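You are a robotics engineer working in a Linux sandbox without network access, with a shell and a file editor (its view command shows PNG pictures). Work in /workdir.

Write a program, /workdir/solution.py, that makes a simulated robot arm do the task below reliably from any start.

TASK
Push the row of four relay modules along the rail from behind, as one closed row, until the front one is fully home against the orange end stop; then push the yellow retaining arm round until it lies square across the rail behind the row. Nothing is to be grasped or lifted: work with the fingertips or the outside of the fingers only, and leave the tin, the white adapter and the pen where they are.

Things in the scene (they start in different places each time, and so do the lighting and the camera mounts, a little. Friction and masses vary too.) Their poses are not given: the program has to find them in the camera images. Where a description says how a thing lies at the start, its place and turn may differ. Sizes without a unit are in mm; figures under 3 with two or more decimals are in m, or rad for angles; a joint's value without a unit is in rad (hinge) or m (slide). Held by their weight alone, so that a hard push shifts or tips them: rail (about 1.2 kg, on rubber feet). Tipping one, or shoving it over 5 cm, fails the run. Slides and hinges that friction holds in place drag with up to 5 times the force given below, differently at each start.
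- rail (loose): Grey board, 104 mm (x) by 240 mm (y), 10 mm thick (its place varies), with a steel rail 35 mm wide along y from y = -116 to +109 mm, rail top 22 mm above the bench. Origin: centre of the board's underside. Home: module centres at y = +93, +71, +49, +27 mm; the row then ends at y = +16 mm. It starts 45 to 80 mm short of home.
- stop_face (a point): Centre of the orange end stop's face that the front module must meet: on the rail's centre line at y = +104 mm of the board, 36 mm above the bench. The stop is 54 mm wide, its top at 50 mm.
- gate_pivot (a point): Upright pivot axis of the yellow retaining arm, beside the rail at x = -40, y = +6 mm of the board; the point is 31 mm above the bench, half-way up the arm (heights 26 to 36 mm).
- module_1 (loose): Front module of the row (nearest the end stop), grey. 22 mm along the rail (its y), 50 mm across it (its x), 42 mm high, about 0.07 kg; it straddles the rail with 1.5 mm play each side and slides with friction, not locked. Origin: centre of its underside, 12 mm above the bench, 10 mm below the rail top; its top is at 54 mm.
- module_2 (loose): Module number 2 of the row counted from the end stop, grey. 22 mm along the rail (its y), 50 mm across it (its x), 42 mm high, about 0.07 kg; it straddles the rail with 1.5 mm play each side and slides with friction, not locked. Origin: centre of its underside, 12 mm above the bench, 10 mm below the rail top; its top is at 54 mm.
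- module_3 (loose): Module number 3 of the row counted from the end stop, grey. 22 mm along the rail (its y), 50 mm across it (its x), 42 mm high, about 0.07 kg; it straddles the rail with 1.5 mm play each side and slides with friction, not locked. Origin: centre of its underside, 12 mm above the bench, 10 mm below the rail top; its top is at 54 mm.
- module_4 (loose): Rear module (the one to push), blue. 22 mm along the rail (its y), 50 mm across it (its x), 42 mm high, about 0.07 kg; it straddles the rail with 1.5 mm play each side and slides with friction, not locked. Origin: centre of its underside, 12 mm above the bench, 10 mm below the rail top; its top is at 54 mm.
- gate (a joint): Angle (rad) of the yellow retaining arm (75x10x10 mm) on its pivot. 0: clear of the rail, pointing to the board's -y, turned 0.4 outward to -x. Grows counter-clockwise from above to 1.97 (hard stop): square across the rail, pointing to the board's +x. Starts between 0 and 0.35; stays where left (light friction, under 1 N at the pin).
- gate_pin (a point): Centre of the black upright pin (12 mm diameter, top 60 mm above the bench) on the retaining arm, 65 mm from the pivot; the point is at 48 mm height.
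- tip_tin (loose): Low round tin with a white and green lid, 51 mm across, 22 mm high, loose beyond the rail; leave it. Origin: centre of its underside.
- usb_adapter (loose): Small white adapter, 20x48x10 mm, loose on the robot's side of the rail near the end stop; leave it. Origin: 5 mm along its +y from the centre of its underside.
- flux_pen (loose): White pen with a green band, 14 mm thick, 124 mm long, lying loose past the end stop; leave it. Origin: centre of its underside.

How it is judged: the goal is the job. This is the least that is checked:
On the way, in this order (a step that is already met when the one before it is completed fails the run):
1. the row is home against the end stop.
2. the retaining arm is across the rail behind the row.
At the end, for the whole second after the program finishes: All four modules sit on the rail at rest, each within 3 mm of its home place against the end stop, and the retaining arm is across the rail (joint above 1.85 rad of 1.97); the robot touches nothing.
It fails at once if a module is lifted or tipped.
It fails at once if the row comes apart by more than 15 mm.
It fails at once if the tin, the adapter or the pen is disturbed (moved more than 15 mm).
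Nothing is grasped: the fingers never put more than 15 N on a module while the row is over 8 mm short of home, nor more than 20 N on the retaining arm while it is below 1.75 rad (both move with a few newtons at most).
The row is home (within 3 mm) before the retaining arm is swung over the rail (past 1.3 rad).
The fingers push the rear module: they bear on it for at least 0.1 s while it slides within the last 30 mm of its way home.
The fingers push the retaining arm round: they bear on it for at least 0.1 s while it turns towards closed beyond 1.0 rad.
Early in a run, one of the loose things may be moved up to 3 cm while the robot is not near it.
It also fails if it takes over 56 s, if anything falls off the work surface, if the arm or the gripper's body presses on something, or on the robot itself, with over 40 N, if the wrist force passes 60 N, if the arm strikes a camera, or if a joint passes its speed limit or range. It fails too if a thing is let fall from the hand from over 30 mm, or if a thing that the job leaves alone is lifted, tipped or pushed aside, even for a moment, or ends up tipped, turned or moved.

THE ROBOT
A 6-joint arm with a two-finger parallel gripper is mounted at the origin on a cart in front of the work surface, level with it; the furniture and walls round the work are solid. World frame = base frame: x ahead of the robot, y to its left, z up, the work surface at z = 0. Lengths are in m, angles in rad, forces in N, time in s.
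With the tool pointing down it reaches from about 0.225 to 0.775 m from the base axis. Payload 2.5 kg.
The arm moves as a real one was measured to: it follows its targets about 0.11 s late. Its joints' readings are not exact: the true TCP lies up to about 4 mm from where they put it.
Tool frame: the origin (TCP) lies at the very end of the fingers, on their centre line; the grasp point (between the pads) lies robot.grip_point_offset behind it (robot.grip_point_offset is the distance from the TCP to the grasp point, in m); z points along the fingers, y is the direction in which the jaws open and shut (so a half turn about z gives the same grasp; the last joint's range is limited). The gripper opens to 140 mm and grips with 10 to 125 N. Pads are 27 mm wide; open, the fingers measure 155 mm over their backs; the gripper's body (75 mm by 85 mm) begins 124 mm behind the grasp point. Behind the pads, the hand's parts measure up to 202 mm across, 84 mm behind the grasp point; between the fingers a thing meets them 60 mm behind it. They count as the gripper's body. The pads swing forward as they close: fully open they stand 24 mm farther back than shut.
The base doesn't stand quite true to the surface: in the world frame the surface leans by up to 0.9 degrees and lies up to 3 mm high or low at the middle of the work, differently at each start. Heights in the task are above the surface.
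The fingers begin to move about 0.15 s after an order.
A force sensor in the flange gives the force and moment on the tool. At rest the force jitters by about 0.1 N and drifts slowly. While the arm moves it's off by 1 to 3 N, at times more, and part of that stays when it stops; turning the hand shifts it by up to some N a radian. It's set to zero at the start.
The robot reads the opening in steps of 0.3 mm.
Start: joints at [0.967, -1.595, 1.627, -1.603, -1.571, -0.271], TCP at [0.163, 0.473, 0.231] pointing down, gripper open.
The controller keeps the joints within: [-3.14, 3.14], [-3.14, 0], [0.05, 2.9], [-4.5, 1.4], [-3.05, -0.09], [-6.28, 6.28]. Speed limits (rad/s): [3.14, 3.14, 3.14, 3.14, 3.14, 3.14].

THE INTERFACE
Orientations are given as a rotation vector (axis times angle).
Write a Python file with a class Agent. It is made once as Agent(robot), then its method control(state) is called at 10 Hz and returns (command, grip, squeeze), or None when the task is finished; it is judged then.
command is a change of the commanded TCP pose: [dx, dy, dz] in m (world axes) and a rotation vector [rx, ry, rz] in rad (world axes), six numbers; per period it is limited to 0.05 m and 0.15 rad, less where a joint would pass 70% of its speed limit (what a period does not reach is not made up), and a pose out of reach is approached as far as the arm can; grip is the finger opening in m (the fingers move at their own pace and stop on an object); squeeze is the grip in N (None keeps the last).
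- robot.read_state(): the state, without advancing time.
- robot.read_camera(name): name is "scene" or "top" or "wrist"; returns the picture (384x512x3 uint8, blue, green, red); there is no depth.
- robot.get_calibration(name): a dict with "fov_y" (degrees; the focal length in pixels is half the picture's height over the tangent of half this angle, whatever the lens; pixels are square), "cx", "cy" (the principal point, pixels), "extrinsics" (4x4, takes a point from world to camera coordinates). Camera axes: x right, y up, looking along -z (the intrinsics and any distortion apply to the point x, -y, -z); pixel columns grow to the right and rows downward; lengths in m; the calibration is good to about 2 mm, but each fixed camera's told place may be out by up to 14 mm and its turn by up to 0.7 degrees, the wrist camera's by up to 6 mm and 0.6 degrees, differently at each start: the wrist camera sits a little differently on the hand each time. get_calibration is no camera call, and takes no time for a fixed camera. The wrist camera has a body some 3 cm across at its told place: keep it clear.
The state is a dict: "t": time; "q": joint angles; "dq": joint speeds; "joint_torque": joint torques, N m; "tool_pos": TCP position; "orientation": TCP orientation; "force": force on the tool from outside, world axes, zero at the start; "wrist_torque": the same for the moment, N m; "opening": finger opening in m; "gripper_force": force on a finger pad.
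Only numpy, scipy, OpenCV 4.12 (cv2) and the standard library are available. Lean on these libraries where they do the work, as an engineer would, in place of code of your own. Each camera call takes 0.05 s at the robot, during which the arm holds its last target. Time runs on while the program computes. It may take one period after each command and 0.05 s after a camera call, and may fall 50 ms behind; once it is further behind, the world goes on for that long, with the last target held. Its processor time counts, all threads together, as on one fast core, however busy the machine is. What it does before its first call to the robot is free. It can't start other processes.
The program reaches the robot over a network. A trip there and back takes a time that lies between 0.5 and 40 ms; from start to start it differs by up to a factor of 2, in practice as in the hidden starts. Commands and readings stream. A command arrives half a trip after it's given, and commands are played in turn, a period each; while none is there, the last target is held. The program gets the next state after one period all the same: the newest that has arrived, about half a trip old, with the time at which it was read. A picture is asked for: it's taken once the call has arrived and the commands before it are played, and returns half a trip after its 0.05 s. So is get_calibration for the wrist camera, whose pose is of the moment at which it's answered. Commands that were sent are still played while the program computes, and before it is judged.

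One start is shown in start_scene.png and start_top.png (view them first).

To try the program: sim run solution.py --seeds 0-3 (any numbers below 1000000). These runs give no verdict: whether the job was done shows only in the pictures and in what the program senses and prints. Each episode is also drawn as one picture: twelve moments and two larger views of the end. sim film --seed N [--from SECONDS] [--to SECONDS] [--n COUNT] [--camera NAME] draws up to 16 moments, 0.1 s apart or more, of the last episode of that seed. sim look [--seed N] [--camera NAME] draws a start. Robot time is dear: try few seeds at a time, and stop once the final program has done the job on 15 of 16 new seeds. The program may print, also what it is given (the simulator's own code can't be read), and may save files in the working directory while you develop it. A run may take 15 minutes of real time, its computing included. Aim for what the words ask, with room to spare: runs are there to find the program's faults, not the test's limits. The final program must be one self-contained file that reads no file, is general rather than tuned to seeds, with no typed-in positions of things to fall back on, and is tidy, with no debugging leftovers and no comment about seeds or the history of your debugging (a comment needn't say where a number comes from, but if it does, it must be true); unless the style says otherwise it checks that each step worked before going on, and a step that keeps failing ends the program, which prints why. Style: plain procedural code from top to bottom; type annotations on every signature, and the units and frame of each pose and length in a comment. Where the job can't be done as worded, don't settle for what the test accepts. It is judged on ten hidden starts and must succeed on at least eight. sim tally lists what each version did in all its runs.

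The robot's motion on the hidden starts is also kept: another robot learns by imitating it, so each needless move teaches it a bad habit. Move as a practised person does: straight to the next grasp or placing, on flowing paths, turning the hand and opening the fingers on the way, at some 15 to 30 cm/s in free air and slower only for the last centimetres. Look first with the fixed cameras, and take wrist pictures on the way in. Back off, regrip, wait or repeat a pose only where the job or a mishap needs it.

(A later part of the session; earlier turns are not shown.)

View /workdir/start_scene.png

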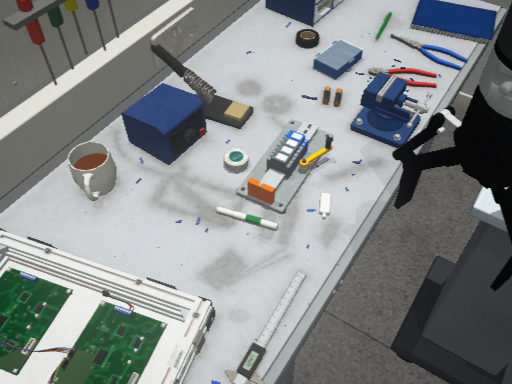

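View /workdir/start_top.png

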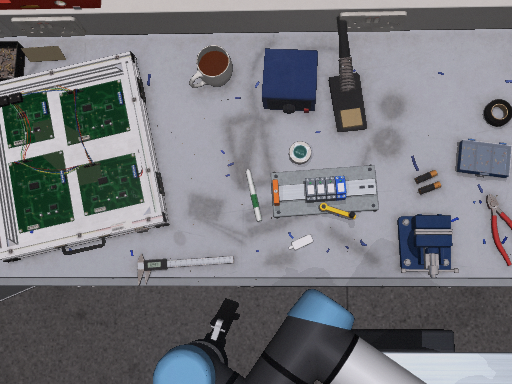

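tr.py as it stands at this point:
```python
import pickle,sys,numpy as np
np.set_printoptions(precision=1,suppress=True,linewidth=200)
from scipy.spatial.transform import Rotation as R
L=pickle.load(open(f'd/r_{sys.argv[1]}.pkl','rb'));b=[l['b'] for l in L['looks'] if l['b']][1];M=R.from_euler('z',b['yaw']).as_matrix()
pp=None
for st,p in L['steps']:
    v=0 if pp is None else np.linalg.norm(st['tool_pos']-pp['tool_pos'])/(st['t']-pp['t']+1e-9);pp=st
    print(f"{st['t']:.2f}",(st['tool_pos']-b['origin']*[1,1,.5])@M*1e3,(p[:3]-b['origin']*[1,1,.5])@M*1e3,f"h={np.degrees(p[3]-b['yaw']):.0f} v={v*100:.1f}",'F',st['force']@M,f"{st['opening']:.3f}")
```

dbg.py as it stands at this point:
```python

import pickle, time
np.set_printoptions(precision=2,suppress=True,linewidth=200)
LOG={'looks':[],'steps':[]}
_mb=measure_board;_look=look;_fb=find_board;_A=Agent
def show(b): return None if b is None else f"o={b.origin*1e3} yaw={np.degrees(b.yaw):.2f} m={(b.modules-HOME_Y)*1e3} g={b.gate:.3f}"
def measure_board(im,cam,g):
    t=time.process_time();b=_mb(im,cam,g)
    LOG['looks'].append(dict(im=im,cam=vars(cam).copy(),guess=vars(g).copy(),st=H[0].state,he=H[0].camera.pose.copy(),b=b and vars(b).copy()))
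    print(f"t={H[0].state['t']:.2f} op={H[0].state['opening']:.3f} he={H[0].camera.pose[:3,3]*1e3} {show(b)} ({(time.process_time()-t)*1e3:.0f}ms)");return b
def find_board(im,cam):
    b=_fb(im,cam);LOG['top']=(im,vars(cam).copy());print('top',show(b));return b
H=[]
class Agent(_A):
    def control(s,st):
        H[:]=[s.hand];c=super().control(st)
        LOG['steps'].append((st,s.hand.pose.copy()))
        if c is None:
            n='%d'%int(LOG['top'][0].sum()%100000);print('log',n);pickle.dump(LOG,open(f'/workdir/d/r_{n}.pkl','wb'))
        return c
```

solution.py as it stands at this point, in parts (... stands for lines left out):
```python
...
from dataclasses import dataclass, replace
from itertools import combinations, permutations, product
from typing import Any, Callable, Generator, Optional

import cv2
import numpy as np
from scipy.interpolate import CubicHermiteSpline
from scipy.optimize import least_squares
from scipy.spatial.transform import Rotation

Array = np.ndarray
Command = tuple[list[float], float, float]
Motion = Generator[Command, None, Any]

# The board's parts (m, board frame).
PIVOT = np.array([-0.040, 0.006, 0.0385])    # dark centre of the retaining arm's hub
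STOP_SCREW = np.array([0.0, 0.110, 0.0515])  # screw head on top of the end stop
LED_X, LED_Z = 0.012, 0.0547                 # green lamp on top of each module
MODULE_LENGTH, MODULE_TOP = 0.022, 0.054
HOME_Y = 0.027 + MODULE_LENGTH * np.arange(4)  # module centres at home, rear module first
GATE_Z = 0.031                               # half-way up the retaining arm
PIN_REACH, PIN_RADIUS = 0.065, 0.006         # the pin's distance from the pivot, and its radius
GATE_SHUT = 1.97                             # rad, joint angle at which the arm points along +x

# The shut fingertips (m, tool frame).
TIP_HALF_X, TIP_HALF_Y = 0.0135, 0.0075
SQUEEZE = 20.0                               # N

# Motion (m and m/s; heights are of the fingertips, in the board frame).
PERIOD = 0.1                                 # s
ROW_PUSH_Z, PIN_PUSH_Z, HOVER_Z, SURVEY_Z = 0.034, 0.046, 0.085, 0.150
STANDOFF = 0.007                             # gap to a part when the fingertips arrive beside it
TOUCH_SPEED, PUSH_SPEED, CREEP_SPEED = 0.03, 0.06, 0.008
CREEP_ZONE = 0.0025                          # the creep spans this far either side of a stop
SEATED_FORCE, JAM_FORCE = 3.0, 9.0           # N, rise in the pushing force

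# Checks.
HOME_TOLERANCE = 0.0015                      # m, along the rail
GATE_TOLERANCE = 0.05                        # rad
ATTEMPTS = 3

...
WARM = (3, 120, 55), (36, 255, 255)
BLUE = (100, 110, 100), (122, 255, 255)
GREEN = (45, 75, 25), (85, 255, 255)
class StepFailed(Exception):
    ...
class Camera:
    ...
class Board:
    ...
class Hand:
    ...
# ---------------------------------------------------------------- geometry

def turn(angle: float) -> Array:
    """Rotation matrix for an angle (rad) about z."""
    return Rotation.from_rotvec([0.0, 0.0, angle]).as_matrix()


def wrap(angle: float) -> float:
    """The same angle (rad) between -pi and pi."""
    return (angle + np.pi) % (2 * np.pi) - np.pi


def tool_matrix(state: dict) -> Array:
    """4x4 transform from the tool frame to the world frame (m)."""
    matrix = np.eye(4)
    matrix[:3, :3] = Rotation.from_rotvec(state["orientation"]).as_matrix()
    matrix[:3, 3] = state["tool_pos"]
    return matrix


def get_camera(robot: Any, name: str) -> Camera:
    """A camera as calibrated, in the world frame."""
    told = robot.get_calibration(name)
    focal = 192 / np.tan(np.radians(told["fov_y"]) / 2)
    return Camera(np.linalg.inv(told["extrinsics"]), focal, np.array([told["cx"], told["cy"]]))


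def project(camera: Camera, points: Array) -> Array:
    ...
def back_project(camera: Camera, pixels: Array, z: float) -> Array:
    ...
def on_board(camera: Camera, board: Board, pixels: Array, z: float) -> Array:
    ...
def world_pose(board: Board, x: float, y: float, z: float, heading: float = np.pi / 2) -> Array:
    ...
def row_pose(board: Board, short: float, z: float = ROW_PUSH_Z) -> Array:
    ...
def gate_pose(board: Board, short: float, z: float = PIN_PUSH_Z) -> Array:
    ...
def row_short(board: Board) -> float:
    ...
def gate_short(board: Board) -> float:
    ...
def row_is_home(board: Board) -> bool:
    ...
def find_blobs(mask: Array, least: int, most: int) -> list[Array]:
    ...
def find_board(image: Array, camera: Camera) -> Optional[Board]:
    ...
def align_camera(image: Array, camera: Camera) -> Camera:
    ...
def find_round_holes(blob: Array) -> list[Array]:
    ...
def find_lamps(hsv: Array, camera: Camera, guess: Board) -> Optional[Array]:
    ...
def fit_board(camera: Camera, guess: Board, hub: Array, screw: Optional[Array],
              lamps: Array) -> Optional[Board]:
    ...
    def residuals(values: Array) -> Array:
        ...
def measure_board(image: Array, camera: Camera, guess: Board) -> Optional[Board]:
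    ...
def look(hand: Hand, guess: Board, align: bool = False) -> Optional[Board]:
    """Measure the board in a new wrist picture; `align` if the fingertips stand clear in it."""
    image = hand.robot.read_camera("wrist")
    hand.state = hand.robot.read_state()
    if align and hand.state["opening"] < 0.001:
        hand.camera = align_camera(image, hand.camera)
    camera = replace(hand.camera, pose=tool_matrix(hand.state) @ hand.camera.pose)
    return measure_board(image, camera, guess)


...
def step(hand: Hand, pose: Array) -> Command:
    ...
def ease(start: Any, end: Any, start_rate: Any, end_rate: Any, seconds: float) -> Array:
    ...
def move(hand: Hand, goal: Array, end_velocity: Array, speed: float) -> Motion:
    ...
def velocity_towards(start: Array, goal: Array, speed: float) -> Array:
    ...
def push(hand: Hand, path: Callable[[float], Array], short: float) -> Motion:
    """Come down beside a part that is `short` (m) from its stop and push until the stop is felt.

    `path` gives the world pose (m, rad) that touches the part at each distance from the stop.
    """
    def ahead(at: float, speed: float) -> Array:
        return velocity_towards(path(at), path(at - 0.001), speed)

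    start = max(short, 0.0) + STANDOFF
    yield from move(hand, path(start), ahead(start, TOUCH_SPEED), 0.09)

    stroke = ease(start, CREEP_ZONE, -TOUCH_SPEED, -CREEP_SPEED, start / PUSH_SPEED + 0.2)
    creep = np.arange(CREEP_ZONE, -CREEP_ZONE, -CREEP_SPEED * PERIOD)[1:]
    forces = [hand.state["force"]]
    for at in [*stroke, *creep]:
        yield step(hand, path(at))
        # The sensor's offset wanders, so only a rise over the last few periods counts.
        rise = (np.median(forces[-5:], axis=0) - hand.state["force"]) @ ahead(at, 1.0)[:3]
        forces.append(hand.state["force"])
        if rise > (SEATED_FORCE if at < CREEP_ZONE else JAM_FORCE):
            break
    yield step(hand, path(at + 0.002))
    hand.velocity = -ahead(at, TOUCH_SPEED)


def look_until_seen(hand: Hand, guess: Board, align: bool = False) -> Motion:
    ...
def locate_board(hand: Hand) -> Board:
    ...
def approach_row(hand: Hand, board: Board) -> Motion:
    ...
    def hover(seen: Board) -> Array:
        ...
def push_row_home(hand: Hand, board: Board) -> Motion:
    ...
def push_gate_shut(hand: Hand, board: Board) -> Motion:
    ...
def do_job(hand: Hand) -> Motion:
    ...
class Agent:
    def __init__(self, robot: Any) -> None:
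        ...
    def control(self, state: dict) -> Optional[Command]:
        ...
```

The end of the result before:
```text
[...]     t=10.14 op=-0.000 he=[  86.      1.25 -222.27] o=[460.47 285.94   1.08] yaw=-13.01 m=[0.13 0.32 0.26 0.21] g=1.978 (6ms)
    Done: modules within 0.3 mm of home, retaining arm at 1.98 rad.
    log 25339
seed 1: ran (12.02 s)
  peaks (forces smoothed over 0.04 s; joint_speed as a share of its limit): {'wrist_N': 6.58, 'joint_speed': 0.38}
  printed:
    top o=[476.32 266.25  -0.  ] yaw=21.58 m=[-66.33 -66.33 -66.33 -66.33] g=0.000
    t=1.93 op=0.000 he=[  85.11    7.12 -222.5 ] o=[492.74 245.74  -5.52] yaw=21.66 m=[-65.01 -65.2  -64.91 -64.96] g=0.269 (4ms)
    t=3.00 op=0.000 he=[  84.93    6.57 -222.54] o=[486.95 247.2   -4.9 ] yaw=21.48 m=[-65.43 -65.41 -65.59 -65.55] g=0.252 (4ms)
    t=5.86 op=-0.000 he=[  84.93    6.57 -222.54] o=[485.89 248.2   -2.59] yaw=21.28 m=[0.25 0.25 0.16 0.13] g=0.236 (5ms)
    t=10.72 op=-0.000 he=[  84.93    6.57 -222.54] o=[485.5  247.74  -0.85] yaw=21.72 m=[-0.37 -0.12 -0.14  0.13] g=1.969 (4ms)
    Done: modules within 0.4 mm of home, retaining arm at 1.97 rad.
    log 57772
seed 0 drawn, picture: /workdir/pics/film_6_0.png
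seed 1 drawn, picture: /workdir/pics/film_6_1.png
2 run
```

```bash
cd /workdir; python3 tr.py 25339; python3 tr.py 57772 | sed -n '45,125p'; python3 -c "
import pickle,cv2,numpy as np
cv2.imwrite('m.png',np.vstack([np.hstack([l['im'] for l in pickle.load(open(f'd/r_{n}.pkl','rb'))['looks']]) for n in (25339,57772)]))"
```

View /workdir/pics/film_6_0.png

View /workdir/m.png

```text
0.01 [-333.5  112.1  232.6] [-331.1  111.1  232.2] h=84 v=0.0 F [-0.3 -0.1  0.1] 0.140
0.17 [-333.2  112.   232.6] [-324.1  108.3  230.9] h=85 v=0.2 F [-0.6  0.5  0.4] 0.140
0.28 [-330.9  111.1  232.2] [-313.1  103.7  228.8] h=85 v=2.6 F [-0.7 -0.4 -0.4] 0.134
0.38 [-324.7  108.5  231. ] [-298.6   97.8  226. ] h=85 v=6.8 F [-1.9  0.9  0.8] 0.109
0.47 [-314.4  104.4  229.1] [-281.4   90.5  222.3] h=86 v=11.2 F [-0.4  0.2 -1.3] 0.084
0.57 [-300.7   98.8  226.4] [-261.9   82.2  218. ] h=86 v=15.1 F [-2.1  1.4 -1.8] 0.059
0.68 [-284.    91.8  222.9] [-240.6   73.   212.9] h=87 v=18.4 F [-2.6  0.5 -0. ] 0.034
0.78 [-264.9   83.8  218.7] [-218.3   63.2  207.3] h=87 v=21.1 F [-2.7  0.3  0.7] 0.009
0.88 [-244.1   74.8  213.8] [-195.4   52.9  200.9] h=88 v=23.2 F [-1.2  0.3 -0.5] 0.000
0.97 [-222.    65.2  208.2] [-172.5   42.4  194. ] h=88 v=24.7 F [-1.8 -0.1 -0.5] 0.000
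1.07 [-199.3   55.1  202. ] [-150.1   31.8  186.5] h=89 v=25.7 F [-1.5  0.9  0.1] 0.000
1.18 [-176.5   44.6  195.2] [-129.    21.3  178.5] h=89 v=26.0 F [-0.4 -0.5  0. ] 0.000
1.27 [-154.1   34.   187.8] [-109.6   11.2  169.9] h=90 v=25.8 F [-1.3 -0.2  0.5] 0.000
1.38 [-132.9   23.5  179.8] [-92.4   1.6 160.9] h=90 v=25.0 F [-1.1  1.2 -1.5] 0.000
1.48 [-113.2   13.4  171.4] [-78.2  -7.2 151.4] h=90 v=23.7 F [-0.9  0.3 -0.1] 0.000
1.57 [-95.8   3.7 162.4] [-64.9 -16.3 141.9] h=90 v=21.9 F [-1.2  0.4  0. ] 0.000
1.74 [-77.7  -7.5 151. ] [-50.8 -26.2 132.7] h=90 v=14.5 F [-1.2  1.4  0.7] 0.000
1.84 [-66.6 -14.8 143.4] [-36.8 -36.4 123.7] h=90 v=15.3 F [-1.5  0.5 -0.2] 0.000
1.94 [-53.2 -24.3 134.4] [-23.6 -46.1 115.1] h=90 v=18.8 F [ 0.1  0.8 -0.5] 0.000
2.04 [-39.3 -34.3 125.4] [-11.9 -54.9 106.9] h=90 v=19.3 F [-0.2  0.7 -0.7] 0.000
2.14 [-26.1 -44.1 116.7] [ -2.6 -61.9  99. ] h=90 v=18.6 F [-1.4  1.  -0.4] 0.000
2.24 [-14.3 -53.  108.4] [  3.5 -66.6  91.4] h=90 v=16.9 F [-0.6 -0.5  0.2] 0.000
2.34 [ -4.7 -60.2 100.4] [  5.7 -68.3  84.2] h=90 v=14.4 F [-0.1  0.5 -0.8] 0.000
2.44 [  1.9 -65.3  92.8] [  5.3 -67.6  75.6] h=90 v=11.3 F [-0.6  0.4 -0.6] 0.000
2.61 [  5.5 -68.1  83.7] [  4.2 -65.6  65. ] h=90 v=6.1 F [-0.2 -0.2  0.4] 0.000
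2.71 [  5.4 -67.4  76.7] [  2.9 -62.8  53.9] h=90 v=7.1 F [-0.9  0.  -0.3] 0.000
2.81 [  4.5 -65.7  66.7] [  1.5 -59.5  43.9] h=90 v=10.1 F [-0.6 -0.3 -0.2] 0.000
2.91 [  3.2 -63.2  55.9] [  0.4 -56.   36.7] h=90 v=11.2 F [ 0.1 -0.6 -0.3] 0.000
3.01 [  1.7 -60.1  46. ] [  0.  -52.8  34. ] h=90 v=10.5 F [-1.6 -1.  -0.5] 0.000
3.11 [  0.6 -56.7  38.6] [ -0.  -49.3  34. ] h=90 v=8.2 F [-0.1  1.  -0.9] 0.000
3.21 [  0.  -53.4  34.9] [ -0. -45.  34.] h=90 v=5.0 F [-0.9 -0.8 -0.8] 0.000
3.31 [ -0.  -49.9  34.1] [  0. -40.  34.] h=90 v=3.7 F [-0.5 -0.7 -0.6] 0.000
3.41 [ -0.  -45.6  34. ] [  0.  -34.5  34. ] h=90 v=4.2 F [-1.8 -0.9 -0.1] 0.000
3.51 [  0.  -40.9  34. ] [  0.  -28.8  34. ] h=90 v=4.8 F [-1.1 -0.5 -0.3] 0.000
3.61 [  0.1 -35.5  34. ] [ -0.  -23.1  34. ] h=90 v=5.3 F [-1.2 -1.2 -1.3] 0.000
3.71 [  0.  -29.9  34. ] [  0.  -17.6  34. ] h=90 v=5.6 F [-0.8 -1.6 -0.4] 0.000
3.81 [  0.  -24.3  34. ] [ -0.  -12.4  34. ] h=90 v=5.7 F [-0.6 -1.6 -0.6] 0.000
3.91 [  0.1 -18.7  34.1] [ 0.  -7.9 34. ] h=90 v=5.5 F [-0.4 -0.8 -0. ] 0.000
4.01 [  0.1 -13.6  34.1] [ 0.  -4.2 34. ] h=90 v=5.2 F [-1.2 -0.4  1. ] 0.000
4.11 [ 0.1 -8.9 34.1] [ 0.  -1.5 34. ] h=90 v=4.6 F [-0.6 -1.   1.3] -0.000
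4.21 [ 0.1 -5.1 34.1] [ 0.  0. 34.] h=90 v=3.8 F [-0.4 -0.9  0.9] -0.000
4.31 [ 0.1 -2.2 34.1] [ 0.   0.8 34. ] h=90 v=2.9 F [-0.3 -1.2  0.1] -0.000
4.41 [ 0.1 -0.5 34.1] [-0.   1.6 34. ] h=90 v=1.8 F [-1.1 -1.   0.3] -0.000
4.51 [ 0.1  0.5 34.1] [ 0.   2.4 34. ] h=90 v=1.0 F [-0.7 -1.7  0.6] -0.000
4.61 [ 0.1  1.4 34.1] [-0.   3.2 34. ] h=90 v=0.8 F [-1.2 -1.5  1. ] -0.000
4.71 [ 0.1  2.2 34.1] [ 0.  4. 34.] h=90 v=0.8 F [-1.1 -1.7  1.2] -0.000
4.81 [ 0.1  3.  34.1] [-0.   4.8 34. ] h=90 v=0.8 F [-1.2 -1.9  0.8] -0.000
4.91 [ 0.1  3.6 34.1] [ 0.   2.8 34. ] h=90 v=0.6 F [-1.6 -5.5  3.3] -0.000
5.01 [ 0.2  3.6 34.1] [-1.8 -0.4 36.9] h=89 v=0.1 F [-2.5 -7.   4.2] -0.000
5.17 [-0.3  2.5 34.3] [-6.9 -4.1 44.4] h=88 v=0.7 F [-1.2 -0.9 -0.8] -0.000
5.28 [-2.1 -0.1 36.9] [-14.6  -8.2  54.7] h=85 v=4.1 F [-0.2 -0.5 -1.3] -0.000
5.38 [-6.6 -3.7 43.4] [-24.3 -12.8  65.9] h=82 v=8.7 F [-0.4  0.7 -0.7] -0.000
5.47 [-13.7  -7.5  53. ] [-35.2 -17.8  76.1] h=78 v=12.5 F [-0.2  0.2 -0.5] -0.000
5.58 [-22.8 -12.   63.8] [-46.8 -23.3  83.6] h=74 v=14.8 F [-0.1  0.3  0.1] -0.000
5.67 [-33.3 -16.9  74.1] [-58.4 -29.3  86.5] h=70 v=15.5 F [1.4 0.3 0.7] -0.000
5.78 [-44.6 -22.3  81.8] [-68.5 -34.4  83.6] h=66 v=14.8 F [ 0.9 -0.5  0.4] -0.000
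5.88 [-56.  -28.   85.4] [-76.1 -37.6  76.4] h=63 v=13.2 F [ 1.8 -0.7  1.1] -0.000
5.97 [-66.2 -33.1  83.6] [-81.2 -39.5  67. ] h=61 v=11.5 F [ 1.6 -0.5  1.6] -0.000
6.08 [-74.2 -36.7  77.4] [-84.1 -40.6  57.6] h=60 v=10.7 F [1.1 0.7 0.3] -0.000
6.17 [-79.8 -38.9  68.7] [-84.8 -41.6  50.4] h=60 v=10.6 F [ 1.3 -0.6  1.3] -0.000
6.28 [-83.2 -40.3  59.6] [-83.5 -43.1  47.5] h=61 v=9.8 F [ 1.  -0.2 -0.3] -0.000
6.38 [-84.4 -41.5  52.3] [-80.8 -45.3  47.5] h=64 v=7.5 F [ 2.4  0.1 -0.9] -0.000
6.47 [-83.5 -43.   48.6] [-77.5 -47.6  47.5] h=68 v=4.1 F [0.9 0.3 0.1] -0.000
6.58 [-81.2 -45.   47.6] [-73.5 -50.1  47.5] h=72 v=3.2 F [ 0.7 -0.1 -0.3] -0.000
6.67 [-78.  -47.2  47.5] [-68.8 -52.6  47.5] h=76 v=4.0 F [0.8 0.4 0.1] -0.000
6.78 [-74.3 -49.6  47.5] [-63.6 -54.8  47.5] h=81 v=4.3 F [-1.9  0.2  0.2] -0.000
6.88 [-69.8 -52.   47.5] [-57.7 -56.6  47.5] h=87 v=5.1 F [-1.8  0.5  1.1] -0.000
6.97 [-64.7 -54.3  47.4] [-51.4 -58.   47.5] h=92 v=5.6 F [-2.6  0.1  0.7] -0.000
7.08 [-59.  -56.3  47.4] [-44.7 -58.8  47.5] h=98 v=6.0 F [-3.  -0.3  0.6] -0.000
7.17 [-52.8 -57.8  47.4] [-37.8 -58.9  47.5] h=104 v=6.4 F [-4.  -0.3 -0.4] -0.000
7.28 [-46.2 -58.7  47.3] [-30.7 -58.2  47.5] h=110 v=6.7 F [-3.5 -1.8 -1.6] -0.000
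7.38 [-39.3 -58.9  47.3] [-23.7 -56.8  47.5] h=116 v=6.9 F [-3.4 -1.6 -1.1] -0.000
7.47 [-32.3 -58.5  47.3] [-16.8 -54.6  47.5] h=123 v=7.0 F [-4.4 -2.  -1.5] -0.000
7.58 [-25.3 -57.2  47.3] [-10.3 -51.7  47.5] h=129 v=7.1 F [-4.2 -2.5 -3. ] -0.000
7.67 [-18.4 -55.2  47.3] [ -4.2 -48.2  47.5] h=135 v=7.2 F [-6.  -3.7 -2.4] -0.000
7.78 [-11.8 -52.5  47.3] [  1.3 -44.2  47.5] h=141 v=7.1 F [-5.3 -3.2 -2.2] -0.000
7.88 [ -5.7 -49.1  47.3] [  6.2 -39.8  47.5] h=146 v=7.0 F [-5.1 -3.4 -1.8] -0.000
7.97 [ -0.1 -45.2  47.3] [ 10.4 -35.2  47.5] h=152 v=6.8 F [-6.  -5.4 -2.6] -0.000
8.07 [  4.9 -41.   47.2] [ 13.9 -30.6  47.5] h=157 v=6.6 F [-5.4 -3.9 -2.9] -0.000
8.18 [  9.3 -36.4  47.2] [ 16.9 -26.1  47.5] h=161 v=6.3 F [-6.3 -5.3 -2.4] -0.000
8.28 [ 13.  -31.8  47.3] [ 19.2 -21.8  47.5] h=166 v=5.9 F [-5.3 -5.8 -2.3] -0.000
8.38 [ 16.1 -27.3  47.3] [ 20.9 -17.9  47.5] h=169 v=5.5 F [-5.8 -7.5 -2.9] -0.000
8.47 [ 18.5 -23.   47.3] [ 22.2 -14.5  47.5] h=172 v=5.0 F [-5.6 -7.2 -2. ] -0.000
8.57 [ 20.4 -19.   47.3] [ 23.1 -11.7  47.5] h=175 v=4.4 F [-5.5 -7.4 -3. ] -0.000
8.68 [ 21.8 -15.5  47.3] [23.7 -9.7 47.5] h=177 v=3.8 F [-5.4 -7.7 -2.3] -0.000
8.78 [ 22.8 -12.6  47.3] [24.  -8.5 47.5] h=178 v=3.0 F [-4.1 -7.2 -1.9] -0.000
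8.88 [ 23.4 -10.5  47.3] [24.2 -7.7 47.5] h=179 v=2.3 F [-5.9 -7.6 -2.3] -0.000
8.97 [23.8 -9.  47.3] [24.4 -6.9 47.5] h=179 v=1.5 F [-5.5 -8.9 -1.1] -0.000
9.07 [24.1 -8.1 47.3] [24.6 -6.1 47.5] h=180 v=1.0 F [-5.9 -8.8 -1.4] -0.000
9.18 [24.2 -7.3 47.3] [24.7 -5.3 47.5] h=181 v=0.8 F [-5.7 -8.1 -1.3] -0.000
9.28 [24.4 -6.5 47.3] [24.9 -4.5 47.5] h=181 v=0.8 F [-5.8 -7.9 -0.5] -0.000
9.38 [24.6 -6.1 47.3] [24.5 -6.5 47.5] h=180 v=0.4 F [ -5.9 -12.    0. ] -0.000
9.47 [24.7 -6.  47.2] [24.  -9.4 50.9] h=178 v=0.2 F [ -6.5 -13.7   0.7] -0.000
9.57 [24.4 -6.8 47.7] [ 23.5 -12.2  59.2] h=177 v=1.0 F [-5.4 -6.1 -1.2] -0.000
9.68 [23.9 -9.  50.8] [ 23.1 -14.6  70. ] h=178 v=3.9 F [-4.9 -7.  -0.4] -0.000
9.78 [ 23.5 -11.7  58.1] [ 22.7 -16.5  80.9] h=178 v=7.7 F [-5.4 -6.  -1. ] -0.000
9.88 [ 23.1 -14.1  68.1] [ 22.5 -17.8  89.2] h=179 v=10.4 F [-5.7 -5.8 -0.4] -0.000
9.97 [ 22.9 -16.   78.7] [ 22.4 -18.3  92.5] h=180 v=10.7 F [-6.7 -6.3 -0.3] -0.000
10.07 [ 22.7 -17.4  87.1] [ 22.4 -18.3  92.5] h=180 v=8.6 F [-5.6 -5.   0. ] -0.000
4.60 [  0.1 -22.8  34.1] [ -0.  -11.6  34. ] h=90 v=5.8 F [2.6 0.2 1.3] 0.000
4.70 [  0.1 -17.3  34.1] [ 0.  -7.4 34. ] h=90 v=5.4 F [2.  0.1 0.5] 0.000
4.80 [  0.1 -12.4  34.1] [-0.  -3.9 34. ] h=90 v=5.0 F [3.  1.  1.5] 0.000
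4.90 [ 0.1 -8.1 34.1] [ 0.  -1.4 34. ] h=90 v=4.3 F [2.1 0.6 1.7] 0.000
5.00 [ 0.1 -4.6 34.1] [ 0.  0. 34.] h=90 v=3.5 F [ 1.5 -0.   1.3] 0.000
5.10 [ 0.1 -2.  34.1] [-0.   0.8 34. ] h=90 v=2.6 F [2.6 1.1 0.9] 0.000
5.20 [ 0.1 -0.4 34.1] [ 0.   1.6 34. ] h=90 v=1.6 F [2.6 1.  1.6] 0.000
5.30 [ 0.1  0.6 34.1] [-0.   2.4 34. ] h=90 v=1.0 F [2.5 0.7 1.6] 0.000
5.40 [ 0.1  1.4 34.1] [ 0.   3.2 34. ] h=90 v=0.8 F [2.4 0.5 1.7] 0.000
5.50 [ 0.1  2.2 34.1] [-0.  4. 34.] h=90 v=0.8 F [2.2 0.3 1.6] 0.000
5.60 [ 0.1  3.  34.1] [-0.   4.8 34. ] h=90 v=0.8 F [2.  1.  1.4] 0.000
5.70 [ 0.1  3.7 34.1] [-0.   2.8 34. ] h=90 v=0.7 F [ 1.8 -1.4  1.7] -0.000
5.80 [ 0.1  3.6 34.1] [-1.5 -0.5 36.9] h=90 v=0.1 F [ 1.5 -1.4  1.9] -0.000
5.96 [-0.3  2.4 34.4] [-5.6 -4.6 44.3] h=89 v=0.8 F [ 1.7  2.4 -0.2] -0.000
6.06 [-2.  -0.4 37.3] [-11.8  -9.3  54.5] h=88 v=4.4 F [ 3.1  1.4 -0.2] 0.000
6.16 [-5.7 -4.4 44.1] [-19.8 -14.8  65.6] h=86 v=8.7 F [ 3.1  2.1 -1.3] 0.000
6.26 [-11.6  -9.1  53.8] [-29.  -21.   75.8] h=84 v=12.2 F [2.8 2.8 0.2] 0.000
6.36 [-19.3 -14.5  64.4] [-38.9 -27.9  83.3] h=82 v=14.2 F [ 2.5  2.4 -0.6] 0.000
6.46 [-28.1 -20.6  74.5] [-49.2 -35.5  86.2] h=80 v=14.7 F [ 2.5  1.5 -0.6] -0.000
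6.56 [-37.8 -27.5  81.9] [-58.2 -42.1  83.3] h=77 v=14.0 F [2.9 2.6 0.6] -0.000
6.66 [-47.7 -34.8  85. ] [-65.  -46.3  76. ] h=75 v=12.7 F [1.4 1.2 0.7] -0.000
6.76 [-56.7 -41.2  82.8] [-69.4 -48.7  66.7] h=74 v=11.2 F [1.7 0.5 1.4] -0.000
6.86 [-63.7 -45.6  76.3] [-71.8 -50.   57.3] h=73 v=10.5 F [2.7 1.8 0.3] -0.000
6.96 [-68.4 -48.3  67.5] [-72.  -50.9  50. ] h=73 v=10.4 F [1.1 2.  0.9] -0.000
7.06 [-71.1 -49.8  58.5] [-70.3 -51.9  47.2] h=75 v=9.5 F [ 1.5  0.3 -0.5] 0.000
7.16 [-71.7 -50.8  51.4] [-67.1 -53.4  47.2] h=78 v=7.2 F [ 1.1  2.2 -0.8] -0.000
7.26 [-70.3 -51.9  48. ] [-63.2 -55.   47.2] h=82 v=3.9 F [ 0.9  0.9 -0.5] -0.000
7.36 [-67.3 -53.3  47.3] [-58.5 -56.4  47.2] h=86 v=3.4 F [0.2 1.2 0.8] -0.000
7.46 [-63.4 -54.8  47.2] [-53.2 -57.7  47.2] h=91 v=4.2 F [1.6 1.3 0.8] 0.000
7.56 [-59.2 -56.2  47.1] [-47.3 -58.6  47.2] h=96 v=4.5 F [-1.6  1.3  1.1] -0.000
7.66 [-54.  -57.5  47. ] [-40.9 -58.9  47.2] h=101 v=5.3 F [-2.2  0.9  0.8] -0.000
7.76 [-48.2 -58.4  47. ] [-34.2 -58.6  47.2] h=107 v=5.9 F [-1.  -0.1  1.5] -0.000
7.86 [-41.9 -58.9  46.9] [-27.4 -57.6  47.2] h=113 v=6.3 F [-1.   1.  -1.5] -0.000
7.96 [-35.3 -58.7  46.9] [-20.5 -55.8  47.2] h=119 v=6.6 F [ 0.9  0.4 -1.4] -0.000
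8.06 [-28.5 -57.8  46.8] [-13.8 -53.3  47.2] h=126 v=6.9 F [-0.3  2.6 -2.3] -0.000
8.16 [-21.7 -56.2  46.8] [ -7.4 -50.   47.2] h=132 v=7.1 F [ 1.8 -0.3 -3.3] -0.000
8.26 [-14.9 -53.8  46.9] [ -1.5 -46.2  47.2] h=138 v=7.2 F [-0.  -0.  -3.1] -0.000
8.36 [ -8.5 -50.7  46.9] [  3.8 -41.9  47.2] h=144 v=7.1 F [ 0.3  0.3 -3.2] -0.000
8.46 [ -2.5 -46.9  46.9] [  8.5 -37.2  47.2] h=149 v=7.1 F [ 1.6  1.  -3.1] -0.000
8.56 [  2.9 -42.7  46.9] [ 12.5 -32.4  47.2] h=155 v=6.9 F [ 1.7  1.5 -3.2] -0.000
8.66 [  7.7 -38.1  46.9] [ 15.8 -27.6  47.2] h=160 v=6.6 F [ 1.5  1.8 -3.6] -0.000
8.76 [ 11.8 -33.4  47. ] [ 18.4 -23.1  47.2] h=164 v=6.3 F [ 3.1  1.6 -3.4] -0.000
8.86 [ 15.2 -28.7  47. ] [ 20.3 -18.9  47.2] h=168 v=5.8 F [ 2.2  1.3 -2.2] -0.000
8.96 [ 17.9 -24.1  47. ] [ 21.8 -15.2  47.2] h=172 v=5.3 F [ 2.1  2.9 -3.6] -0.000
9.06 [ 20.  -19.9  47. ] [ 22.8 -12.2  47.2] h=174 v=4.7 F [ 3.7  1.9 -3.4] -0.000
9.16 [ 21.5 -16.2  47. ] [ 23.4 -10.   47.2] h=176 v=4.0 F [ 2.8  2.5 -2.1] -0.000
9.26 [ 22.6 -13.1  47. ] [23.8 -8.8 47.2] h=178 v=3.2 F [ 3.1  3.7 -2.7] -0.000
9.36 [ 23.3 -10.9  47. ] [24.  -8.  47.2] h=178 v=2.4 F [ 2.4  3.  -2.6] -0.000
9.46 [23.7 -9.4 47. ] [24.2 -7.2 47.2] h=179 v=1.5 F [ 3.   3.3 -3.5] -0.000
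9.56 [24.  -8.5 47. ] [24.3 -6.4 47.2] h=180 v=1.0 F [ 3.4  3.4 -2.3] -0.000
9.66 [24.2 -7.7 47. ] [24.5 -5.6 47.2] h=180 v=0.8 F [ 2.7  3.2 -2.2] -0.000
9.76 [24.4 -6.9 47. ] [24.7 -4.8 47.2] h=181 v=0.8 F [ 2.7  3.6 -2.1] -0.000
9.86 [24.5 -6.1 47. ] [24.8 -4.  47.2] h=182 v=0.8 F [ 2.4  2.3 -2.9] -0.000
9.96 [24.6 -5.7 47. ] [24.4 -6.  47.2] h=180 v=0.4 F [ 1.2  0.7 -3.1] -0.000
10.06 [24.6 -5.3 47. ] [23.9 -8.9 50.5] h=178 v=0.3 F [ 1.7  1.7 -2.6] -0.000
10.16 [24.3 -6.2 47.5] [ 23.5 -11.7  58.8] h=178 v=1.0 F [1.1 6.2 0.2] -0.000
10.26 [23.8 -8.6 50.9] [ 23.1 -14.1  69.7] h=178 v=4.2 F [ 1.8  6.3 -0.2] -0.000
10.36 [ 23.4 -11.3  58.5] [ 22.7 -16.   80.5] h=179 v=8.0 F [ 2.1  6.2 -0.4] -0.000
10.46 [ 23.1 -13.8  68.6] [ 22.5 -17.3  88.8] h=180 v=10.5 F [2.1 6.6 0.2] -0.000
10.56 [ 22.9 -15.8  79.1] [ 22.4 -17.8  92.2] h=180 v=10.6 F [ 1.  6. -1.] -0.000
10.66 [ 22.8 -17.1  87.3] [ 22.4 -17.8  92.2] h=180 v=8.3 F [1.1 6.4 0.7] -0.000
```

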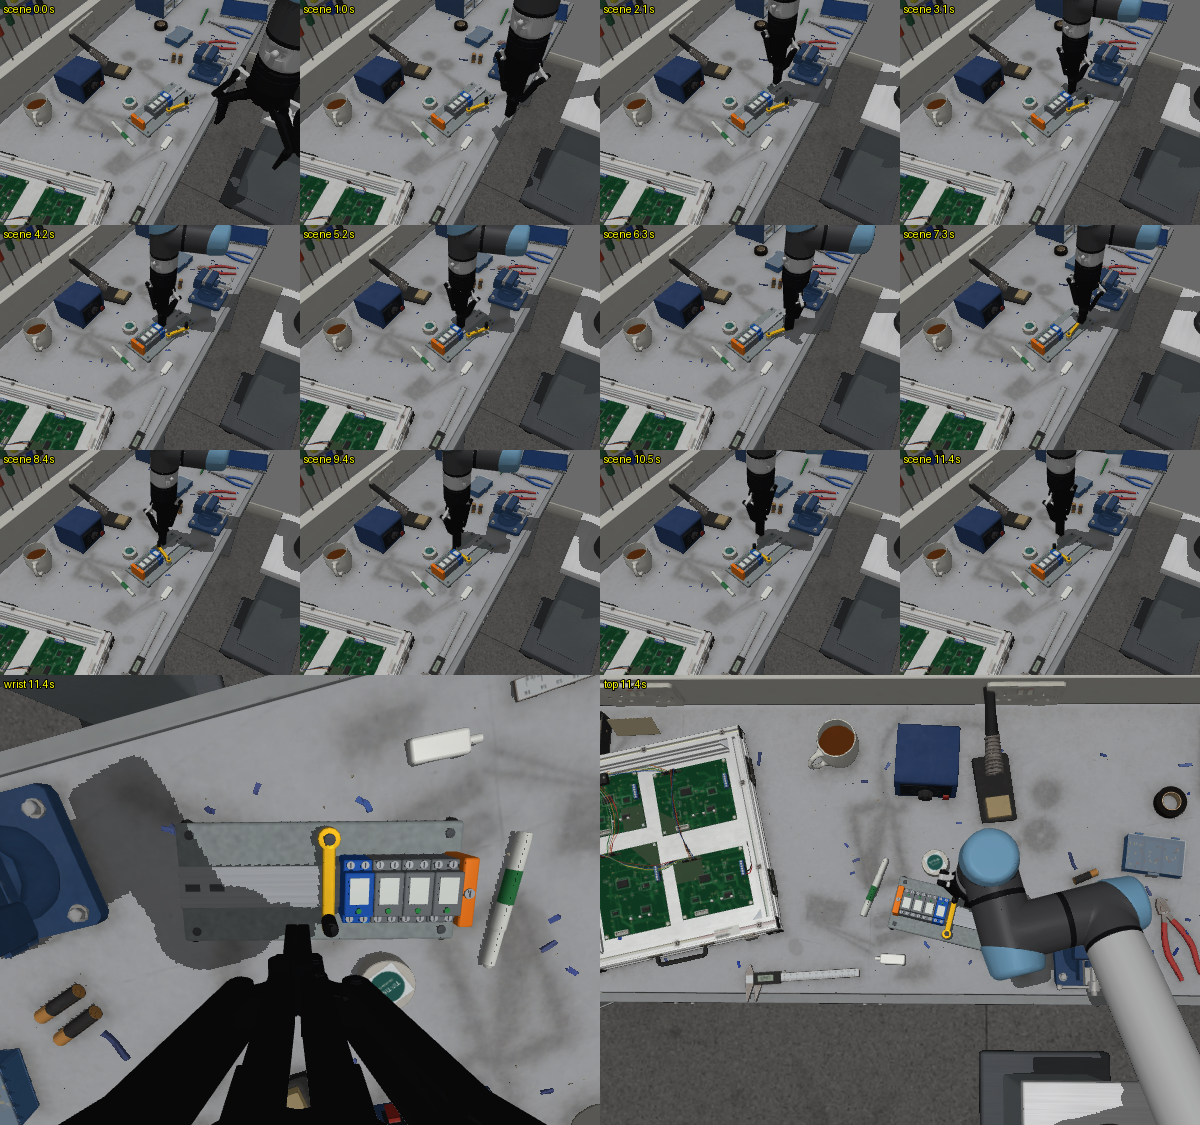

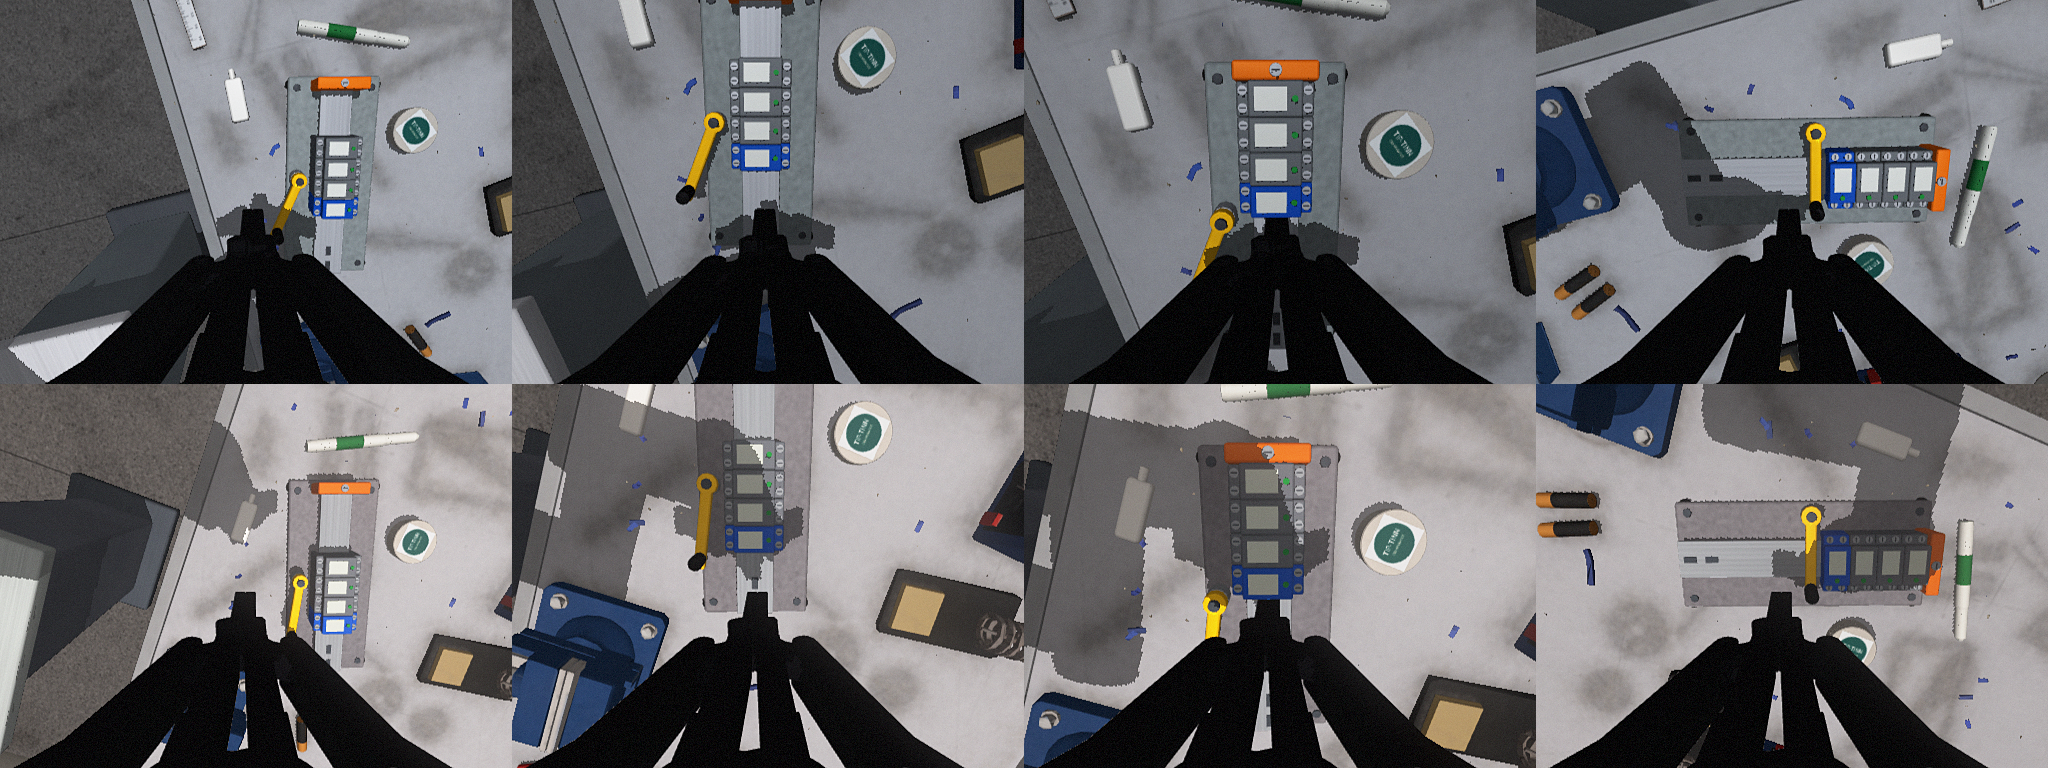

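```bash
cd /workdir; python3 - <<'E'
s=open('solution.py').read()
def rep(a,b):
    global s
    assert s.count(a)==1,a
    s=s.replace(a,b)
rep('''def wrap(angle: float) -> float:
    """The same angle (rad) between -pi and pi."""
    return (angle + np.pi) % (2 * np.pi) - np.pi


''','')
rep('''def get_camera(''','''def tool_matrix_at(before: dict, after: dict, time: float) -> Array:
    """Tool-to-world transform (m) at a time (s) between two states."""
    share = np.interp(time, [before["t"], after["t"]], [0.0, 1.0])
    turns = Slerp([0.0, 1.0], Rotation.from_rotvec([before["orientation"], after["orientation"]]))
    return tool_matrix({"tool_pos": (1 - share) * before["tool_pos"] + share * after["tool_pos"],
                        "orientation": turns(share).as_rotvec()})


def get_camera(''')
rep("import Rotation\n","import Rotation, Slerp\n")
rep('''    image = hand.robot.read_camera("wrist")
''','''    before = hand.state
    image = hand.robot.read_camera("wrist")
''')
rep('''    camera = replace(hand.camera, pose=tool_matrix(hand.state) @ hand.camera.pose)
    return measure_board(image, camera, guess)''','''    tool = tool_matrix_at(before, hand.state, hand.state["t"] - PICTURE_AGE)
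    return measure_board(image, replace(hand.camera, pose=tool @ hand.camera.pose), guess)''')
rep('''PERIOD = 0.1                                 # s
''','''PERIOD = 0.1                                 # s
PICTURE_AGE = 0.05                           # s, when the camera call returns
''')
rep("0.03, 0.06, 0.008","0.03, 0.06, 0.006")
rep('''CREEP_ZONE = 0.0025                          # the creep spans this far either side of a stop
SEATED_FORCE, JAM_FORCE = 3.0, 9.0 ''','''CREEP_FROM, OVERRUN = 0.0015, 0.003          # the creep's span before and past the expected stop
RELIEF = 0.003                               # step back that ends a push
SEATED_FORCE, JAM_FORCE = 2.2, 6.0 ''')
rep("ease(start, CREEP_ZONE,","ease(start, CREEP_FROM,")
rep("np.arange(CREEP_ZONE, -CREEP_ZONE,","np.arange(CREEP_FROM, -OVERRUN,")
rep("at < CREEP_ZONE","at < CREEP_FROM")
rep("path(at + 0.002)","path(at + RELIEF)")
open('solution.py','w').write(s)
E
cat > mk.sh <<'E'
python3 - <<'F'
s=open('solution.py').read()
s=s.replace('''        forces.append(hand.state["force"])
''','''        forces.append(hand.state["force"]); RS.append((at,rise))
''').replace('''    yield step(hand, path(at + RELIEF))''','''    print('   push: max stroke rise %.1f'%max(r for a,r in RS if a>=CREEP_FROM-1e-9),'creep',np.array([r for a,r in RS if a<CREEP_FROM-1e-9]).round(1),'at %.1f'%(at*1e3)); RS.clear()
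    yield step(hand, path(at + RELIEF))''')
open('dev.py','w').write(s+'\nRS=[]\n'+open('dbg.py').read())
F
E
sh mk.sh; sim run dev.py --seeds 1,20,23,24,29,41 || true
```

```text
seed 1: ran (11.62 s)
  peaks (forces smoothed over 0.04 s; joint_speed as a share of its limit): {'wrist_N': 6.59, 'joint_speed': 0.38}
  printed:
    top o=[476.32 266.25  -0.  ] yaw=21.58 m=[-66.33 -66.33 -66.33 -66.33] g=0.000
    t=1.93 op=0.000 he=[  85.11    7.12 -222.5 ] o=[485.49 249.09  -1.9 ] yaw=21.38 m=[-65.2  -65.35 -65.01 -65.02] g=0.267 (5ms)
    t=2.90 op=0.000 he=[  85.11    6.57 -222.5 ] o=[485.39 248.35  -1.64] yaw=21.42 m=[-65.55 -65.54 -65.6  -65.57] g=0.252 (4ms)
       push: max stroke rise 1.1 creep [-0.5 -0.1  0.2  4. ] at -0.9
    t=5.56 op=-0.000 he=[  85.11    6.57 -222.5 ] o=[485.71 248.57  -2.48] yaw=21.25 m=[0.36 0.16 0.12 0.05] g=0.241 (3ms)
       push: max stroke rise 3.9 creep [ 0.3 -0.6 -0.2  1.3  3.1] at -1.5
    t=10.32 op=-0.000 he=[  85.11    6.57 -222.5 ] o=[485.5  247.81  -3.01] yaw=21.45 m=[-0.3  -0.05 -0.03  0.16] g=1.974 (6ms)
    Done: modules within 0.3 mm of home, retaining arm at 1.97 rad.
    log 57772
seed 20: ran (12.07 s)
  peaks (forces smoothed over 0.04 s; joint_speed as a share of its limit): {'wrist_N': 6.19, 'joint_speed': 0.34}
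  printed:
    top o=[534.23 216.39  -0.  ] yaw=5.36 m=[-80.27 -80.27 -80.27 -80.27] g=0.000
    t=2.25 op=0.000 he=[  83.69    2.54 -222.85] o=[537.32 230.4   -0.12] yaw=5.67 m=[-79.21 -78.73 -78.22 -77.88] g=0.168 (4ms)
    t=3.22 op=0.000 he=[  83.51    2.54 -222.89] o=[537.   229.92   1.9 ] yaw=5.26 m=[-77.76 -77.7  -77.39 -77.16] g=0.159 (8ms)
       push: max stroke rise 1.2 creep [-0.2 -0.5  2.8] at -0.3
    t=5.99 op=0.000 he=[  83.51    2.54 -222.89] o=[537.77 230.11   1.48] yaw=5.38 m=[0.44 0.37 0.3  0.16] g=0.137 (6ms)
       push: max stroke rise 3.0 creep [1.1 0.9 1.3 3.5] at -0.9
    t=10.76 op=-0.000 he=[  83.51    2.54 -222.89] o=[536.9  228.79  -0.36] yaw=5.53 m=[0.34 0.23 0.38 0.25] g=1.967 (4ms)
    Done: modules within 0.4 mm of home, retaining arm at 1.97 rad.
    log 1933
seed 23: ran (10.82 s)
  peaks (forces smoothed over 0.04 s; joint_speed as a share of its limit): {'wrist_N': 7.57, 'joint_speed': 0.36}
  printed:
    top o=[468.01 279.87  -0.  ] yaw=-10.14 m=[-50.35 -50.35 -50.35 -50.35] g=0.000
    t=1.63 op=0.000 he=[  85.82    1.62 -222.31] o=[468.05 290.07   3.12] yaw=-9.77 m=[-51.09 -50.81 -50.42 -50.11] g=0.010 (5ms)
    t=2.50 op=0.000 he=[  85.82    1.8  -222.31] o=[468.25 290.48   3.86] yaw=-10.01 m=[-50.6  -50.4  -50.21 -49.97] g=-0.001 (8ms)
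       push: max stroke rise 1.0 creep [-0.1  3.4] at 0.3
    t=4.66 op=0.000 he=[  85.82    1.8  -222.31] o=[467.91 290.91   4.35] yaw=-10.06 m=[0.4  0.45 0.45 0.35] g=-0.018 (4ms)
       push: max stroke rise 3.4 creep [0.1 1.6 4.7] at -0.3
    t=9.53 op=-0.000 he=[  85.82    1.8  -222.31] o=[465.78 289.41   4.01] yaw=-10.00 m=[0.32 0.39 0.18 0.35] g=1.977 (4ms)
    Done: modules within 0.4 mm of home, retaining arm at 1.98 rad.
    log 4333
seed 24: ran (11.27 s)
  peaks (forces smoothed over 0.04 s; joint_speed as a share of its limit): {'wrist_N': 8.58, 'joint_speed': 0.34}
  printed:
    top o=[492.95 390.03  -0.  ] yaw=4.99 m=[-60.78 -60.78 -60.78 -60.78] g=0.000
    t=1.55 op=0.000 he=[  77.28    7.85 -224.47] o=[503.42 373.15  -3.  ] yaw=4.65 m=[-60.51 -60.54 -60.25 -60.53] g=0.252 (10ms)
    t=2.52 op=0.000 he=[  77.28    7.3  -224.47] o=[502.92 372.49  -2.11] yaw=4.87 m=[-60.86 -60.53 -60.5  -60.36] g=0.211 (4ms)
       push: max stroke rise 1.6 creep [ 0.3 -0.2  1.7  4.9] at -0.9
    t=5.08 op=0.000 he=[  77.28    7.3  -224.47] o=[503.95 372.48  -3.25] yaw=5.00 m=[-0.56 -0.43 -0.42 -0.2 ] g=0.174 (2ms)
       push: max stroke rise 2.7 creep [ 0.4  0.4 -0.5  2.2  4.6] at -1.5
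    t=9.96 op=-0.000 he=[  77.28    7.3  -224.47] o=[503.34 371.09  -2.64] yaw=4.86 m=[0.02 0.13 0.23 0.19] g=1.982 (4ms)
    Done: modules within 0.2 mm of home, retaining arm at 1.98 rad.
    log 24437
seed 29: ran (10.93 s)
  peaks (forces smoothed over 0.04 s; joint_speed as a share of its limit): {'wrist_N': 6.11, 'joint_speed': 0.33}
  printed:
    top o=[412.62 294.36  -0.  ] yaw=-3.28 m=[-79.29 -79.29 -79.29 -79.29] g=0.000
    t=1.43 op=0.000 he=[  86.35    2.35 -222.18] o=[416.88 295.27  -0.01] yaw=-3.29 m=[-80.2  -79.81 -79.65 -79.02] g=0.331 (4ms)
    t=2.40 op=0.000 he=[  86.35    2.35 -222.18] o=[415.05 294.86   1.51] yaw=-3.90 m=[-79.36 -79.45 -78.88 -79.06] g=0.321 (4ms)
       push: max stroke rise 1.1 creep [0.  0.3 4.6] at -0.3
    t=5.17 op=0.000 he=[  86.35    2.35 -222.18] o=[416.06 295.03   0.64] yaw=-3.82 m=[0.37 0.23 0.3  0.16] g=0.319 (4ms)
       push: max stroke rise 2.8 creep [-0.4  0.2  2.6] at -0.3
    t=9.62 op=-0.000 he=[  86.35    2.35 -222.18] o=[414.34 294.04  -1.97] yaw=-3.78 m=[0.38 0.48 0.3  0.52] g=1.963 (4ms)
    Done: modules within 0.5 mm of home, retaining arm at 1.96 rad.
    log 51927
seed 41: ran (11.53 s)
  peaks (forces smoothed over 0.04 s; joint_speed as a share of its limit): {'wrist_N': 6.27, 'joint_speed': 0.34}
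  printed:
    top o=[562.73 374.56  -0.  ] yaw=16.00 m=[-69.08 -69.08 -69.08 -69.08] g=0.000
    t=1.94 op=0.000 he=[  81.37    2.53 -223.43] o=[574.82 368.76   3.24] yaw=17.05 m=[-68.79 -68.33 -68.03 -67.71] g=0.106 (4ms)
    t=2.91 op=0.000 he=[  81.37    2.53 -223.43] o=[573.35 369.16   3.89] yaw=16.73 m=[-67.73 -67.52 -67.46 -67.51] g=0.097 (4ms)
       push: max stroke rise 1.8 creep [-0.  -0.4  3.4] at -0.3
    t=5.47 op=0.000 he=[  81.37    2.53 -223.43] o=[573.07 369.79   2.95] yaw=16.60 m=[0.51 0.42 0.39 0.29] g=0.066 (3ms)
       push: max stroke rise 2.8 creep [-0.6  0.4  2.7] at -0.3
    t=10.23 op=-0.000 he=[  81.37    2.53 -223.43] o=[571.78 367.95   2.24] yaw=16.76 m=[0.14 0.14 0.27 0.14] g=1.969 (3ms)
    Done: modules within 0.3 mm of home, retaining arm at 1.97 rad.
    log 36129
seed 1 drawn, picture: /workdir/pics/film_12_1.png
seed 20 drawn, picture: /workdir/pics/film_12_20.png
seed 23 drawn, picture: /workdir/pics/film_12_23.png
seed 24 drawn, picture: /workdir/pics/film_12_24.png
seed 29 drawn, picture: /workdir/pics/film_12_29.png
seed 41 drawn, picture: /workdir/pics/film_12_41.png
6 run
```

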